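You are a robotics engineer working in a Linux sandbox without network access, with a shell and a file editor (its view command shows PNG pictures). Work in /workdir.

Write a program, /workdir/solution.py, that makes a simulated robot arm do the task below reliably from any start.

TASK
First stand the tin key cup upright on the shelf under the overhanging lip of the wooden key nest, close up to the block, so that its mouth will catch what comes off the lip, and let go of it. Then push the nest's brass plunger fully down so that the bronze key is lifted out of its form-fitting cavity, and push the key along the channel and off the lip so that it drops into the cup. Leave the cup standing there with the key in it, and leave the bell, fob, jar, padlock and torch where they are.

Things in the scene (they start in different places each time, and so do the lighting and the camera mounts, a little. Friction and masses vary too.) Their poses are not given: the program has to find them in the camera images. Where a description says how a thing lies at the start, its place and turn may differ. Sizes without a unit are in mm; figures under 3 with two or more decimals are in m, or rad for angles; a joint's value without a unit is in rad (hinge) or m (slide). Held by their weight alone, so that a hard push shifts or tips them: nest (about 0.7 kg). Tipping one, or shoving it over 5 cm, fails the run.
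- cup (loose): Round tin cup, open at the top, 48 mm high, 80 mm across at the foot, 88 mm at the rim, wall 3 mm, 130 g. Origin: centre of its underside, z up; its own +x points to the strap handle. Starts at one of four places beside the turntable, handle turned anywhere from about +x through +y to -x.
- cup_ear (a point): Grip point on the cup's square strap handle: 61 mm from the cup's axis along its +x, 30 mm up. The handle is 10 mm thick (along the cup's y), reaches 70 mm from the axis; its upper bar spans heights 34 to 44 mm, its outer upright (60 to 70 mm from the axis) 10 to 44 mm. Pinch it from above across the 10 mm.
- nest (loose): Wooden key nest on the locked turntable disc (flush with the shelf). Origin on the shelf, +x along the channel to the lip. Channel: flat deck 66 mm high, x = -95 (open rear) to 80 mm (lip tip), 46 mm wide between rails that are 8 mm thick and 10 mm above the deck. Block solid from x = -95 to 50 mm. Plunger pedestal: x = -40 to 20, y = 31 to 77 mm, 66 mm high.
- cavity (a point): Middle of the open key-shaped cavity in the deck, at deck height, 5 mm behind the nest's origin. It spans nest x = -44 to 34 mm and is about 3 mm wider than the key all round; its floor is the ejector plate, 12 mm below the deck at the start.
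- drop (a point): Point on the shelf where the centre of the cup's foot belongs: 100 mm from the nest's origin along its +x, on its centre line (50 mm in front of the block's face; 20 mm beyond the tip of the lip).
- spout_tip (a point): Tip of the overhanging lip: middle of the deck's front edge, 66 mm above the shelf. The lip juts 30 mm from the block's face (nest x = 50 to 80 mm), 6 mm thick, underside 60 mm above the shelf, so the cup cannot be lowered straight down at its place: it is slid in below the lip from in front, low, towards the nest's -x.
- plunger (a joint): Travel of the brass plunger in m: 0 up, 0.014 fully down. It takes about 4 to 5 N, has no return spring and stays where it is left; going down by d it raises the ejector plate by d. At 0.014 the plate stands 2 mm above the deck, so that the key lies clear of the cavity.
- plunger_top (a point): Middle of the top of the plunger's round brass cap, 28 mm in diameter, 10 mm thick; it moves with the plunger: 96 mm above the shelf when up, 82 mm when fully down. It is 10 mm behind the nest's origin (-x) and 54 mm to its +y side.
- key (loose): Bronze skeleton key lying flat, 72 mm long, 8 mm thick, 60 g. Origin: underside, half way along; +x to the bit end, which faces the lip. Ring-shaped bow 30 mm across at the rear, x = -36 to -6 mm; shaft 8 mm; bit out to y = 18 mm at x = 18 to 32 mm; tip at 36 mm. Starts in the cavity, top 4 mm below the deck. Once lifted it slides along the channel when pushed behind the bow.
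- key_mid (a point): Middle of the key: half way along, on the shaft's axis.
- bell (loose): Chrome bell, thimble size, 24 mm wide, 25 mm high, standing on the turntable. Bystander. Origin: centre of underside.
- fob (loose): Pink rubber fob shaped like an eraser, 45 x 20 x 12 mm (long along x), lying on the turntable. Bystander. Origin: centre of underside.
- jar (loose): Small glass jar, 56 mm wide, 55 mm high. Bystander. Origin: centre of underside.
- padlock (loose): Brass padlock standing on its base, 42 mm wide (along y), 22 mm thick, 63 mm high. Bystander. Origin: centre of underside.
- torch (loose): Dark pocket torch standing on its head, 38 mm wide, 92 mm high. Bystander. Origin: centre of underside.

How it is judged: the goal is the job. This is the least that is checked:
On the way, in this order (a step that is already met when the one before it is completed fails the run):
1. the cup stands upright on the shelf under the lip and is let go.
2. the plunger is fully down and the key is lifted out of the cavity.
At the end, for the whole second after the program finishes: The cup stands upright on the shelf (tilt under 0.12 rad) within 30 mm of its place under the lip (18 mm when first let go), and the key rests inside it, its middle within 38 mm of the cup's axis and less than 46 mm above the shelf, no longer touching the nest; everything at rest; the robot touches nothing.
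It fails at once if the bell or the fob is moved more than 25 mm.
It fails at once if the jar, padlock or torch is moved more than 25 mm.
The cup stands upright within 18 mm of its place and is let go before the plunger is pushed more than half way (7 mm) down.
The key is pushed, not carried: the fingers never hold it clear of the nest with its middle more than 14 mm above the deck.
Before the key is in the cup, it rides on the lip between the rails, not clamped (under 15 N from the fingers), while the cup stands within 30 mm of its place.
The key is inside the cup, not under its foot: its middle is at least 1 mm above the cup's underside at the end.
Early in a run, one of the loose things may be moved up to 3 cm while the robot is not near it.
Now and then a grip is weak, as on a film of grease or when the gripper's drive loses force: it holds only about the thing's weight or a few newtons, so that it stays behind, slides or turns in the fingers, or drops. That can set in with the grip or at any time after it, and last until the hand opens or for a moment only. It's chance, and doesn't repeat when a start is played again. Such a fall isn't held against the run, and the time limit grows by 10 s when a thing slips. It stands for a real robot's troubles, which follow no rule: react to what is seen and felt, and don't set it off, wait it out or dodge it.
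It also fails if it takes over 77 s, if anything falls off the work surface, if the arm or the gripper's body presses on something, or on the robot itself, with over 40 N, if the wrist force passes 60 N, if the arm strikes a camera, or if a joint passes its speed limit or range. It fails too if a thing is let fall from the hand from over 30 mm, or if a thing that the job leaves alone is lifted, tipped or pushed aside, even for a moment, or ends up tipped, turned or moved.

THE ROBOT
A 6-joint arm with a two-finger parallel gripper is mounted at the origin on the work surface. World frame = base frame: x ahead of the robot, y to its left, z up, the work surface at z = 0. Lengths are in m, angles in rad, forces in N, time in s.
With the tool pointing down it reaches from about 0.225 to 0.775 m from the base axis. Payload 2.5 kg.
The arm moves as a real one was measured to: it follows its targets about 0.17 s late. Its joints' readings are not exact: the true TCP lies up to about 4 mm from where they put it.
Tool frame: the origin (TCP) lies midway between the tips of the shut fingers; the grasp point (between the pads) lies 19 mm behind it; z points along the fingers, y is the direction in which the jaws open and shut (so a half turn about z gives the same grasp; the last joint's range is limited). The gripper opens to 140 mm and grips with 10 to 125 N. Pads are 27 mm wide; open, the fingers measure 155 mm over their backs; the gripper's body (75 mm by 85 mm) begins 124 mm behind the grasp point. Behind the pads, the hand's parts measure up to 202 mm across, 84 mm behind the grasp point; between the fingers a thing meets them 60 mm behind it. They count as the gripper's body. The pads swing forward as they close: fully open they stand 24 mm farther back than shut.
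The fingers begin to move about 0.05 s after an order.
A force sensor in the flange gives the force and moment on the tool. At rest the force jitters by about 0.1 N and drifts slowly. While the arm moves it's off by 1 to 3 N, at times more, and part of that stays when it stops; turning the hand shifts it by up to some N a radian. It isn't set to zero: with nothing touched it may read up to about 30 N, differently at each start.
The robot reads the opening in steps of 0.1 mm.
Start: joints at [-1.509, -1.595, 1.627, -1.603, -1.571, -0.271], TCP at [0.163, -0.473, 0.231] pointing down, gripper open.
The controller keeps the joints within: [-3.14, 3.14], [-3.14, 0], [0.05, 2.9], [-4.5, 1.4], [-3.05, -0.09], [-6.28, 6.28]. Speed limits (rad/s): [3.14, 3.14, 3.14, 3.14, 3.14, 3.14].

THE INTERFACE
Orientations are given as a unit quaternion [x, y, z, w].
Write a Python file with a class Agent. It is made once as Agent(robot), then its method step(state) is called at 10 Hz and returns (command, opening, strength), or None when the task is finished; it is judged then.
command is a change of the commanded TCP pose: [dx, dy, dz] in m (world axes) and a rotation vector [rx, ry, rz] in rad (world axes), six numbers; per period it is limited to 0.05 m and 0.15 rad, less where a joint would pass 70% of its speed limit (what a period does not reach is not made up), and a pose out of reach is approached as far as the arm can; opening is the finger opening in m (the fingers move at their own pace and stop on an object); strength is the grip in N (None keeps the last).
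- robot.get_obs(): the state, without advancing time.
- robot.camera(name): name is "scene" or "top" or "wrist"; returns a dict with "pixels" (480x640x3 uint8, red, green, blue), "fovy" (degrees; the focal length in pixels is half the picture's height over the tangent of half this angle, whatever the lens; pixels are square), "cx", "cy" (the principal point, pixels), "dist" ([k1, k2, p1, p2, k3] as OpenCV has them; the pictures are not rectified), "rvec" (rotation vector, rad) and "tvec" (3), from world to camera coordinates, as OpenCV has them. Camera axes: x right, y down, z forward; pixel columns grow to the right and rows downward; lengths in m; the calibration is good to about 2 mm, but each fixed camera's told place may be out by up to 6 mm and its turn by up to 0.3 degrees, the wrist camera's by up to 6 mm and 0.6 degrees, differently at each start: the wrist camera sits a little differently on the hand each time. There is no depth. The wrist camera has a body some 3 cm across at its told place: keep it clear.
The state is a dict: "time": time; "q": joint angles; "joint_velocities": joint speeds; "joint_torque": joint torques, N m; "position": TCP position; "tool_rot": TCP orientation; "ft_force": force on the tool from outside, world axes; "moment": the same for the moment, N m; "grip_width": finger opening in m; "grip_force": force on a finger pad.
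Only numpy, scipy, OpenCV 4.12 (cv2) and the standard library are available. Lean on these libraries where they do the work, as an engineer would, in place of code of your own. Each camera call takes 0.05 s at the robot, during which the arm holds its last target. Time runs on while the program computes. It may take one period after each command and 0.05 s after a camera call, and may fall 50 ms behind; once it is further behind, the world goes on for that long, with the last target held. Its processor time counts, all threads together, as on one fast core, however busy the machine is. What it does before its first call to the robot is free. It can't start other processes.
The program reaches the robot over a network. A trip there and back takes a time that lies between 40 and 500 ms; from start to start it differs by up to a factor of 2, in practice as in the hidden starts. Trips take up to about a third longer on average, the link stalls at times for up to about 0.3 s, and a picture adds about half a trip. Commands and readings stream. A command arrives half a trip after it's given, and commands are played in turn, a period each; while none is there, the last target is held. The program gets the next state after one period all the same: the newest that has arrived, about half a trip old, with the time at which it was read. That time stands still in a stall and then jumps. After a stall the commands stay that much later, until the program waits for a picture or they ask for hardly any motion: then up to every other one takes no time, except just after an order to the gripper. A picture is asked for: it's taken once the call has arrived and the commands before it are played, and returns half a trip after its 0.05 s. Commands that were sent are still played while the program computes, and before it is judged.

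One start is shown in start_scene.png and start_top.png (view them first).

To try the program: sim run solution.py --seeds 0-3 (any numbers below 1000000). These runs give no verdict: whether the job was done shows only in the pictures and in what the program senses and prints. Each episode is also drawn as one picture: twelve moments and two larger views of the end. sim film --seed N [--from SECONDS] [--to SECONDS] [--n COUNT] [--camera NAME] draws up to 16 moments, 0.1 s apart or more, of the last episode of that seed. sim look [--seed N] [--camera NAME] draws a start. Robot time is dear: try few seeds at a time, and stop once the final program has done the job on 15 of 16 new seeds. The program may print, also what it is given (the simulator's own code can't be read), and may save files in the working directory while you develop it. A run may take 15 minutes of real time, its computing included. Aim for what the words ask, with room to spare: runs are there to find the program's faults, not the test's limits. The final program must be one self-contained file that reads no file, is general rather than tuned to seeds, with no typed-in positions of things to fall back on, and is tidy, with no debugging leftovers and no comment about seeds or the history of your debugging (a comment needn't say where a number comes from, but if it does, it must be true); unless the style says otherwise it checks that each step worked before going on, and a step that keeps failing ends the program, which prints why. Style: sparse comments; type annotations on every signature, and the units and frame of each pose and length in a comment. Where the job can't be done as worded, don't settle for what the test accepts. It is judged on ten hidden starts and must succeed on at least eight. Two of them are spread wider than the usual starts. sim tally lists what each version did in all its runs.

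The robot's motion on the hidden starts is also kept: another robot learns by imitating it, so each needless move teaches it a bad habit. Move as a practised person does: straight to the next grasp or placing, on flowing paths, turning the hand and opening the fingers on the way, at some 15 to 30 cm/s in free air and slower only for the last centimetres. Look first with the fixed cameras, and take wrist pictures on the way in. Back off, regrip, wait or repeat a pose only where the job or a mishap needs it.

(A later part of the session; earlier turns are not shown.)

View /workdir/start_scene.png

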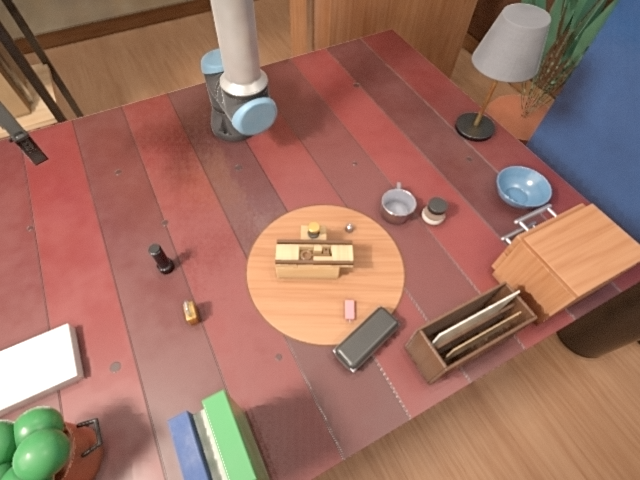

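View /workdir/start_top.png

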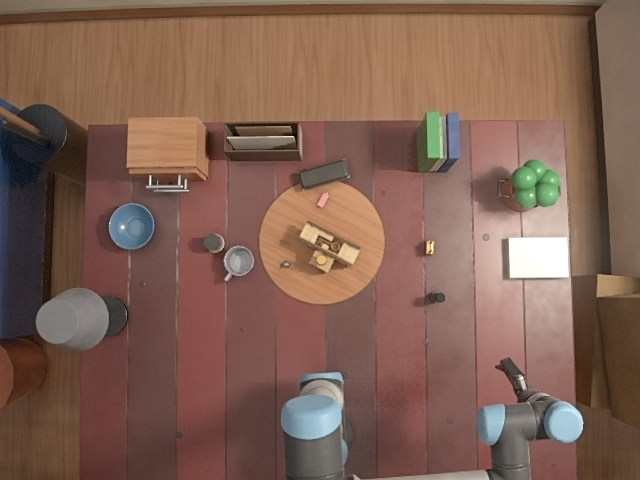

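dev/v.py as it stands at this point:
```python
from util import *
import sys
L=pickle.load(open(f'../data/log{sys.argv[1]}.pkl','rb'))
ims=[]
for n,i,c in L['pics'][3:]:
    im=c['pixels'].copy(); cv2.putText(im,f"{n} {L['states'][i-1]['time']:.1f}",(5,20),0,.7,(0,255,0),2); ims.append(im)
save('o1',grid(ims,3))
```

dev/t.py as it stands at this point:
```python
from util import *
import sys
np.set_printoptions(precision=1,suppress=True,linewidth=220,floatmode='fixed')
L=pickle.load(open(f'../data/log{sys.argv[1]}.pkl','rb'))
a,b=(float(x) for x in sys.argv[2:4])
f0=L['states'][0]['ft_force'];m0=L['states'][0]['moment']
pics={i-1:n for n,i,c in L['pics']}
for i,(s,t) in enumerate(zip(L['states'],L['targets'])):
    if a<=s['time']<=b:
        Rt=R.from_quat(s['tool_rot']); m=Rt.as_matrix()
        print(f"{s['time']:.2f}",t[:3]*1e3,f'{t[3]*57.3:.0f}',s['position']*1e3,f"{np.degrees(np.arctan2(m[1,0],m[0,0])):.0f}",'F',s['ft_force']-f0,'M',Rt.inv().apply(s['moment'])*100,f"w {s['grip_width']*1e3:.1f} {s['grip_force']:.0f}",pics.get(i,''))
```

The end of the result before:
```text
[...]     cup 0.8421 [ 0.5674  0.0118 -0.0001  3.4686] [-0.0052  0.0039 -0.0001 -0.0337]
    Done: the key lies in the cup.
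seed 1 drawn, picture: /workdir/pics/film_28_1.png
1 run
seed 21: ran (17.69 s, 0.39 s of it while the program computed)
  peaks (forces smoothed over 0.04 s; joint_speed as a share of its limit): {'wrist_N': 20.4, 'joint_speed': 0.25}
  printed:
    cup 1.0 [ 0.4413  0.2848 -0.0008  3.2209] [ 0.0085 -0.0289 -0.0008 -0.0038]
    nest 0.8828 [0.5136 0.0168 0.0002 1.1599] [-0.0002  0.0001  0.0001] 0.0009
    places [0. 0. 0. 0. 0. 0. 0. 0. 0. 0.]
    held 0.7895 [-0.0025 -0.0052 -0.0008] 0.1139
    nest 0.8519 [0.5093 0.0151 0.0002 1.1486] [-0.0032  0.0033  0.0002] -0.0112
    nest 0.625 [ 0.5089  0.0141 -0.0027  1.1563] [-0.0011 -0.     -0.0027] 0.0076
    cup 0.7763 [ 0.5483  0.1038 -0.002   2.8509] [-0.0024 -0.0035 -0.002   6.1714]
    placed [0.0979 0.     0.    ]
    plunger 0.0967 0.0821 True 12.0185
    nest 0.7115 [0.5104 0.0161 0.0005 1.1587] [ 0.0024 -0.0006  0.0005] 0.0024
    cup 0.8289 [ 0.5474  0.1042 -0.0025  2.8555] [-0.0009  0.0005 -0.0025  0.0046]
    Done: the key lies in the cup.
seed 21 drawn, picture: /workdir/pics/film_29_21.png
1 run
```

```bash
cd /workdir/dev; python3 v.py 1; cp ../pics/o1.png ../pics/o2.png; python3 v.py 21; python3 t.py 21 4 20
```

View /workdir/pics/o2.png

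View /workdir/pics/o1.png

```text
4.05 [370.0 308.5  74.0] 5 [372.3 289.0 131.2] 3 F [-2.4  1.1  1.4] M [2.1 9.3 3.4] w 28.1 0 
4.15 [370.0 308.5  65.4] 5 [371.3 300.3 113.2] 4 F [-0.0  0.4  0.2] M [4.8 8.1 3.5] w 28.1 0 
4.24 [370.0 308.5  62.0] 5 [370.7 305.3  96.0] 4 F [-0.2  1.1 -0.6] M [-3.2 10.2  3.5] w 28.1 0 
4.33 [370.8 305.8  62.0] 5 [370.3 307.4  81.6] 5 F [-0.6  1.5  0.1] M [-3.3  8.8  4.2] w 28.1 0 wrist
4.61 [373.2 297.7  61.3] 5 [369.9 308.4  63.3] 5 F [-1.3  1.1  0.3] M [-8.3  7.5  5.5] w 28.1 0 
4.70 [376.2 287.5  57.4] 5 [370.2 307.9  62.4] 5 F [-1.5  1.5  0.2] M [-5.8  7.9  4.8] w 28.1 0 
4.80 [377.9 281.9  48.0] 5 [371.0 305.2  62.0] 5 F [-0.4  0.9  0.4] M [-3.0  8.9  5.7] w 28.1 0 
4.91 [378.4 280.2  35.5] 5 [373.2 298.3  60.7] 5 F [-1.0  2.7  0.6] M [-5.7  9.9  6.9] w 28.1 0 
5.00 [378.5 279.9  25.7] 5 [375.5 291.1  57.2] 5 F [-0.7  0.5  1.5] M [-11.9  11.5   3.8] w 28.1 0 
5.11 [378.5 279.8  18.6] 5 [377.4 284.7  48.6] 5 F [0.1 1.1 1.2] M [-13.2   7.6   4.7] w 28.1 0 
5.20 [378.5 279.8  14.4] 5 [378.2 281.8  39.2] 5 F [-0.7  0.3  0.2] M [-12.9  10.3   4.0] w 28.1 0 
5.31 [378.5 279.8  13.0] 5 [378.4 280.4  28.7] 5 F [-0.4  0.4 -0.6] M [-9.1  7.1  5.0] w 28.1 0 
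5.41 [378.5 279.8  13.0] 5 [378.5 280.0  21.3] 5 F [-1.2  1.3  0.7] M [-8.0  7.7  2.8] w 28.1 0 
5.50 [378.5 279.8  13.0] 5 [378.5 279.9  16.9] 5 F [-1.0  1.3 -0.2] M [-10.1   7.5   5.7] w 28.1 0 
5.60 [378.5 279.8  13.0] 5 [378.4 279.8  14.3] 5 F [-0.3  0.9  0.1] M [-9.7  6.0  4.6] w 28.1 0 scene
6.00 [378.6 279.8  16.3] 5 [378.8 279.9  13.3] 5 F [-2.2  0.7  5.9] M [-14.8 -21.6   5.4] w 8.9 29 
6.10 [380.8 278.8  25.6] 4 [378.8 279.9  13.3] 5 F [-1.8  0.7  5.9] M [-12.1 -21.0   5.3] w 8.9 29 
6.19 [388.8 274.5  32.9] 2 [378.5 279.8  13.8] 5 F [-1.3  1.1 -1.7] M [-7.5  2.3  3.6] w 8.9 28 
6.30 [400.9 264.5  41.5] -1 [378.9 279.4  17.5] 4 F [-1.7  0.9 -2.7] M [-10.1  -0.4   3.1] w 8.9 28 
6.40 [413.3 247.8  52.6] -3 [381.8 278.1  24.0] 4 F [-2.4  1.2 -2.4] M [-2.7 -3.7  1.3] w 8.9 28 
6.50 [426.4 229.3  61.1] -5 [388.6 273.8  31.4] 2 F [-1.2  1.8 -1.5] M [-1.2 -4.2  6.6] w 8.9 28 
6.60 [442.7 212.8  64.7] -6 [399.0 264.6  40.0] -0 F [-0.5  2.6 -0.8] M [ 4.7 -2.2 -0.1] w 8.9 28 
6.69 [463.0 200.5  62.3] -8 [410.0 251.8  48.9] -2 F [-1.7  0.6 -0.7] M [-1.6  2.6  0.9] w 8.9 28 
6.79 [484.9 192.5  56.1] -9 [423.4 235.3  57.1] -4 F [-2.1  0.4 -0.9] M [-10.5   1.5   1.6] w 8.9 28 
6.89 [503.9 188.4  49.5] -11 [439.2 219.5  61.7] -6 F [-0.6  1.6 -1.2] M [-14.8  -2.7   0.6] w 8.9 28 
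7.00 [517.1 185.6  43.5] -12 [459.6 205.6  61.2] -7 F [-1.2  1.5 -1.6] M [-15.5   1.0  -0.8] w 8.9 28 
7.09 [522.8 181.4  37.8] -14 [478.0 197.1  57.4] -9 F [-1.1  0.3 -2.0] M [-12.4   3.2   1.9] w 8.9 28 
7.19 [519.4 174.7  32.6] -15 [496.5 191.1  51.6] -10 F [ 0.7  0.9 -1.0] M [-10.6   9.9  -1.6] w 8.9 28 
7.29 [513.4 169.6  29.8] -16 [510.5 186.8  45.5] -12 F [ 1.7 -0.3 -2.7] M [-3.5 18.4 -3.0] w 8.9 28 
7.39 [511.2 167.9  29.0] -17 [517.7 182.2  39.6] -13 F [ 1.6  0.1 -1.1] M [ 2.5 17.9 -1.3] w 8.9 28 
7.39 [510.5 166.6  26.5] -17 [517.7 182.2  39.6] -13 F [ 1.6  0.1 -1.1] M [ 2.5 17.9 -1.3] w 8.9 28 wrist
7.81 [507.9 161.6  21.0] -17 [511.6 168.4  29.2] -17 F [-0.2  1.5 -1.0] M [-7.4 -0.1  0.7] w 8.9 28 
7.91 [503.8 153.9  19.1] -17 [511.1 167.8  28.5] -17 F [ 0.3  1.9 -0.9] M [-4.6  2.8 -0.3] w 8.9 28 
8.01 [499.5 145.9  19.0] -17 [510.3 166.2  26.2] -17 F [-0.1  1.6 -0.6] M [ 0.8  5.0 -4.2] w 8.9 28 
8.11 [495.4 138.2  18.9] -17 [508.0 162.1  22.6] -17 F [-0.5  1.6 -1.5] M [ 2.2  2.8 -3.5] w 8.9 28 
8.21 [492.0 131.7  18.6] -17 [504.5 155.7  20.2] -17 F [ 0.0  1.7 -1.7] M [-3.4  5.7 -3.0] w 8.9 28 
8.31 [489.4 126.7  18.0] -17 [500.7 148.2  19.3] -17 F [-0.1  1.0 -1.9] M [-3.7  3.9 -3.5] w 8.9 28 
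8.42 [487.5 123.2  17.1] -17 [496.5 140.2  18.9] -17 F [-0.0  0.4 -1.3] M [-8.0  3.2 -4.1] w 8.9 28 
8.52 [486.6 121.4  15.8] -17 [493.0 133.7  18.5] -17 F [-0.2  1.3 -1.1] M [-10.5   0.7   0.6] w 8.9 28 
8.61 [486.5 121.2  15.0] -17 [490.4 128.9  18.0] -17 F [-0.1  0.2 -1.9] M [-10.9   2.3  -2.8] w 8.9 28 
8.71 [486.5 121.2  15.0] -17 [488.4 125.0  17.1] -17 F [ 0.1  0.5 -2.0] M [-10.0   2.6  -1.8] w 8.9 28 
8.81 [486.5 121.2  14.1] -17 [487.2 122.7  16.1] -17 F [-0.7  0.4 -1.2] M [-9.4  1.5 -2.5] w 8.9 28 
8.91 [486.5 121.2  13.3] -17 [486.6 121.7  15.3] -17 F [-0.4  0.8 -1.4] M [-8.3  4.2 -1.8] w 8.9 28 
9.02 [486.5 121.2  12.8] -17 [486.4 121.4  14.8] -17 F [-0.1  1.6 -1.3] M [-6.3  4.0 -2.8] w 8.9 28 
9.11 [486.5 121.2  12.2] -17 [486.4 121.3  14.2] -17 F [-0.3  1.3 -1.4] M [-5.8  3.1 -3.0] w 8.9 28 
9.21 [486.5 121.2  12.2] -17 [486.4 121.2  13.6] -17 F [-1.1  1.4  2.9] M [-10.8  -8.2  -1.4] w 8.9 28 
9.32 [486.5 121.2  12.2] -17 [486.8 121.2  13.3] -17 F [-2.2  1.5  9.4] M [-12.6 -33.4  -2.7] w 8.9 29 
9.42 [486.5 121.2  15.6] -17 [486.5 121.2  12.6] -17 F [-0.3  1.0  0.4] M [-3.7  8.4 -4.0] w 26.3 0 
9.52 [486.5 121.2  25.5] -17 [486.5 121.2  12.3] -17 F [0.2 0.7 0.7] M [-4.1  9.0 -2.2] w 28.1 0 
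9.60 [486.5 121.0  42.2] -17 [486.4 121.2  12.7] -17 F [0.0 0.6 0.2] M [-4.0  8.9 -3.6] w 28.1 0 
9.71 [486.4 120.0  65.5] -17 [486.3 121.2  16.1] -17 F [ 0.4  0.9 -0.6] M [-6.8 13.2 -2.9] w 28.1 0 
9.81 [486.3 116.1  91.5] -18 [486.3 121.2  24.5] -17 F [-0.9  1.2 -2.1] M [-6.4 16.4 -6.1] w 28.1 0 
9.91 [486.0 107.8 110.8] -19 [486.5 120.9  39.2] -17 F [ 0.7  0.7 -1.7] M [-6.7 12.1 -3.1] w 28.1 0 
10.02 [485.5  95.2 121.6] -21 [486.8 119.5  61.6] -17 F [ 0.3  1.1 -1.0] M [-1.8  9.1 -1.5] w 28.1 0 
10.12 [485.0  81.4 125.2] -23 [487.0 115.6  84.5] -18 F [-0.0  0.7  1.0] M [ 1.5 10.7 -4.9] w 9.8 0 
10.21 [484.7  72.9 125.2] -24 [486.8 108.8 102.3] -19 F [0.5 0.7 0.9] M [-1.9 12.2 -1.2] w 0.0 0 
10.32 [484.6  70.0 125.0] -24 [486.3  97.1 116.2] -20 F [-0.7  1.3  0.1] M [-6.4 15.0 -3.9] w 0.0 0 
10.41 [483.1  67.7 125.0] -24 [485.7  86.3 121.9] -22 F [-0.4  1.3  1.3] M [-7.6 12.8 -2.7] w 0.0 0 wrist
10.67 [478.4  60.8 124.8] -24 [484.8  71.3 124.9] -24 F [0.1 1.1 0.2] M [-8.6 13.0 -3.7] w 0.0 0 
10.76 [470.6  49.3 123.5] -24 [484.6  70.4 125.0] -24 F [0.4 1.4 0.8] M [-4.4 12.3 -3.5] w 0.0 0 
10.86 [462.9  37.8 120.2] -24 [483.8  69.0 125.0] -24 F [0.2 1.7 0.4] M [ 2.0 12.2 -4.9] w 0.0 0 
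10.97 [457.6  30.0 114.4] -24 [480.8  64.3 124.8] -24 F [-0.1  1.4  0.4] M [ 7.4 14.1 -6.2] w 0.0 0 
11.07 [455.7  27.1 107.4] -24 [475.4  56.1 124.1] -24 F [0.1 1.6 0.3] M [-0.9 14.6 -4.7] w 0.0 0 
11.16 [455.4  26.7 102.6] -24 [469.1  46.6 122.3] -24 F [ 0.1  0.4 -0.3] M [-7.5 12.0 -4.9] w 0.0 0 
11.27 [455.4  26.7 101.0] -24 [462.4  36.6 117.9] -24 F [0.3 0.2 0.5] M [-14.4   8.4  -4.2] w 0.0 0 
11.36 [455.4  26.7  98.5] -24 [458.6  31.1 112.6] -24 F [0.2 0.5 0.4] M [-13.5  10.2  -3.7] w 0.0 0 
11.46 [455.4  26.7  96.0] -24 [456.5  28.2 107.1] -24 F [-0.3  0.5  0.0] M [-6.4  7.5 -2.6] w 0.0 0 
11.56 [455.4  26.7  93.5] -24 [455.7  27.2 103.3] -24 F [0.3 0.9 0.2] M [-6.4  9.6 -4.0] w 0.0 0 
11.66 [455.4  26.7  91.0] -24 [455.5  26.9 100.6] -24 F [-0.0  0.8 -0.1] M [-5.6 11.5 -5.0] w 0.0 0 
11.77 [455.4  26.7  88.5] -24 [455.5  26.8  97.9] -24 F [-0.1  0.8  0.5] M [-3.8 10.4 -6.4] w 0.0 0 
11.86 [455.4  26.7  85.5] -24 [455.5  26.7  95.6] -24 F [-2.2  1.0  5.8] M [ -9.7 -48.9  -7.5] w 0.0 2 
11.97 [455.4  26.7  83.2] -24 [455.5  26.7  93.0] -24 F [-2.1  0.9  5.7] M [ -9.6 -50.9  -7.8] w 0.0 2 
12.07 [455.4  26.7  83.2] -24 [455.5  26.7  90.5] -24 F [-1.9  1.1  5.5] M [-11.6 -52.8  -7.9] w 0.0 2 
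12.17 [455.4  26.7  83.2] -24 [455.5  26.7  87.8] -24 F [-1.9  1.2  4.6] M [-12.4 -47.7  -6.5] w 0.0 2 
12.26 [455.4  26.7  83.2] -24 [455.5  26.8  85.5] -24 F [-1.6  1.2  5.0] M [ -8.3 -40.6  -5.3] w 0.0 2 
12.37 [455.4  26.7  82.2] -24 [455.5  26.8  84.1] -24 F [-1.8  1.3  4.5] M [ -8.8 -37.5  -5.8] w 0.0 2 
12.47 [455.4  26.7  81.6] -24 [455.5  26.7  83.6] -24 F [-1.2  1.5  4.5] M [ -9.8 -40.8  -3.4] w 0.0 2 
12.57 [455.4  26.7  81.5] -24 [455.5  26.7  83.5] -24 F [-1.4  1.6  4.6] M [-12.0 -49.4  -4.4] w 0.0 2 
12.67 [455.4  26.7  81.0] -24 [455.5  26.7  83.0] -24 F [-2.4  1.7  4.6] M [-10.4 -46.2  -5.6] w 0.0 2 
12.76 [455.4  26.7  80.4] -24 [455.5  26.7  82.4] -24 F [-1.9  1.3  4.5] M [ -8.6 -43.4  -6.5] w 0.0 2 
12.87 [455.5  26.5  83.6] -24 [455.5  26.7  82.1] -24 F [-4.8  1.8 12.2] M [ -31.5 -145.6   -6.0] w 0.0 6 
12.96 [457.4  22.2  92.0] -24 [455.8  26.7  82.0] -24 F [-5.5  2.5 17.4] M [ -28.2 -162.6   -6.9] w 0.0 8 
13.06 [462.9   9.5  99.0] -24 [456.0  26.7  81.9] -24 F [-5.4  2.6 19.6] M [ -27.3 -176.1   -3.1] w 0.0 9 
13.16 [470.6  -8.3 101.1] -24 [455.6  26.5  82.5] -24 F [-0.8  0.8 -0.2] M [-2.9  7.0 -6.7] w 0.0 0 
13.27 [477.2 -23.5  99.3] -24 [456.6  24.0  87.4] -24 F [-2.3  2.1 -0.0] M [ 3.9  4.5 -6.7] w 0.0 0 
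13.36 [482.1 -34.8  94.1] -24 [459.7  17.2  93.3] -24 F [-0.3  2.2 -0.3] M [ 3.4  2.0 -6.8] w 0.0 0 
13.47 [484.3 -39.9  84.9] -24 [466.1   3.0  98.3] -24 F [-0.5  1.3  0.5] M [-2.6 11.1 -6.1] w 0.0 0 
13.56 [484.7 -40.7  76.8] -24 [472.2 -10.7  99.4] -24 F [0.2 0.5 1.5] M [-6.3 12.7 -4.7] w 0.0 0 
13.67 [484.7 -40.8  71.9] -24 [478.3 -25.1  96.6] -24 F [ 0.0 -0.6  0.9] M [-13.2  18.9  -3.7] w 0.0 0 
13.76 [484.7 -40.8  70.3] -24 [481.8 -33.5  91.0] -24 F [ 0.1 -0.3 -0.0] M [-12.7  20.9  -4.9] w 0.0 0 
13.85 [484.7 -40.8  70.3] -24 [483.5 -37.9  83.9] -24 F [-0.1  0.0  0.3] M [ -8.0  17.0 -10.1] w 0.0 0 
13.96 [486.0 -37.8  70.3] -24 [484.3 -39.9  76.8] -24 F [0.2 0.9 0.1] M [-6.3 13.7 -6.3] w 0.0 0 
14.06 [489.9 -29.0  70.3] -24 [484.5 -40.5  72.8] -24 F [0.3 0.8 0.1] M [-4.9  9.6 -4.5] w 0.0 0 
14.17 [494.6 -18.4  70.3] -24 [484.7 -40.5  71.0] -24 F [0.6 0.4 0.6] M [-7.0  8.7 -3.1] w 0.0 0 
14.27 [499.2  -7.8  70.3] -24 [485.5 -38.9  70.5] -24 F [-0.7  0.6  1.2] M [-14.5  11.4  -6.2] w 0.0 0 
14.36 [503.9   2.9  70.3] -24 [487.6 -34.3  70.3] -24 F [-0.4 -0.1 -0.3] M [-12.1  12.3  -7.2] w 0.0 0 
14.47 [508.6  13.5  70.3] -24 [491.6 -25.3  70.3] -24 F [0.2 0.3 0.2] M [-1.0 10.9 -6.3] w -0.0 0 
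14.56 [513.2  24.1  70.3] -24 [495.6 -16.3  70.3] -24 F [-0.4  0.2  1.0] M [-4.8  7.8 -8.3] w -0.0 0 
14.66 [517.9  34.7  70.3] -24 [500.2  -5.9  70.3] -24 F [-0.6  0.7 -0.5] M [-9.5 13.7 -7.0] w -0.0 0 
14.76 [522.6  45.3  70.3] -24 [504.9   4.6  70.3] -24 F [-0.7 -1.0 -0.5] M [-9.8 12.1 -7.0] w -0.0 0 
14.86 [527.3  55.9  70.3] -24 [509.5  15.2  70.3] -24 F [-1.1  1.1  1.3] M [-6.9 11.2 -6.1] w -0.0 0 
14.96 [531.9  66.5  70.3] -24 [514.2  25.8  70.3] -24 F [-0.5  0.7  0.2] M [-7.4 13.0 -6.9] w -0.0 0 
15.07 [536.6  77.1  70.3] -24 [519.2  37.3  70.3] -24 F [-0.9 -0.5 -0.6] M [-8.2 14.9 -7.1] w -0.0 0 
15.17 [540.0  84.8  70.3] -24 [523.9  47.9  70.3] -24 F [-1.2  0.5  0.2] M [-7.6 12.8 -6.6] w -0.0 0 
15.26 [541.1  87.4  70.3] -24 [528.2  57.7  70.3] -24 F [ 0.6  0.8 -0.4] M [-11.5  12.6  -3.9] w -0.0 0 
15.36 [542.1  89.7  72.3] -24 [532.8  68.2  70.3] -24 F [-0.2  1.0 -0.5] M [-1.9 13.5 -8.1] w -0.0 0 
15.46 [544.3  95.6  79.7] -24 [536.8  77.4  70.3] -24 F [ 0.5  0.8 -0.1] M [ 3.4 10.8 -6.7] w -0.0 0 
15.56 [545.2 104.6  93.1] -24 [539.4  83.5  70.3] -24 F [-0.1  0.7  0.0] M [ 2.5 10.2 -7.0] w -0.0 0 
15.66 [542.3 119.8 108.8] -24 [541.0  87.3  71.3] -24 F [-0.2  0.5 -0.1] M [-5.7 11.5 -7.4] w -0.0 0 
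15.77 [537.1 135.9 118.3] -24 [542.7  92.1  75.9] -24 F [ 0.6  0.2 -0.1] M [-9.5 15.2 -5.4] w -0.0 0 
15.86 [532.5 148.2 122.7] -24 [544.0  98.4  84.2] -24 F [ 0.5 -0.2 -0.5] M [-10.2  20.0  -8.2] w -0.0 0 
15.96 [529.7 155.8 124.5] -24 [543.7 109.4  96.9] -24 F [-0.1  1.0 -0.1] M [-8.9 21.6 -5.2] w -0.0 0 
16.06 [528.6 158.4 125.1] -24 [540.8 123.4 109.0] -24 F [-0.6 -0.1  1.0] M [-1.1 13.6 -7.7] w -0.0 0 
16.17 [528.6 158.4 125.1] -24 [536.3 138.3 117.7] -24 F [-0.3  1.6 -0.1] M [ 2.1  6.6 -8.2] w -0.0 0 wrist
```

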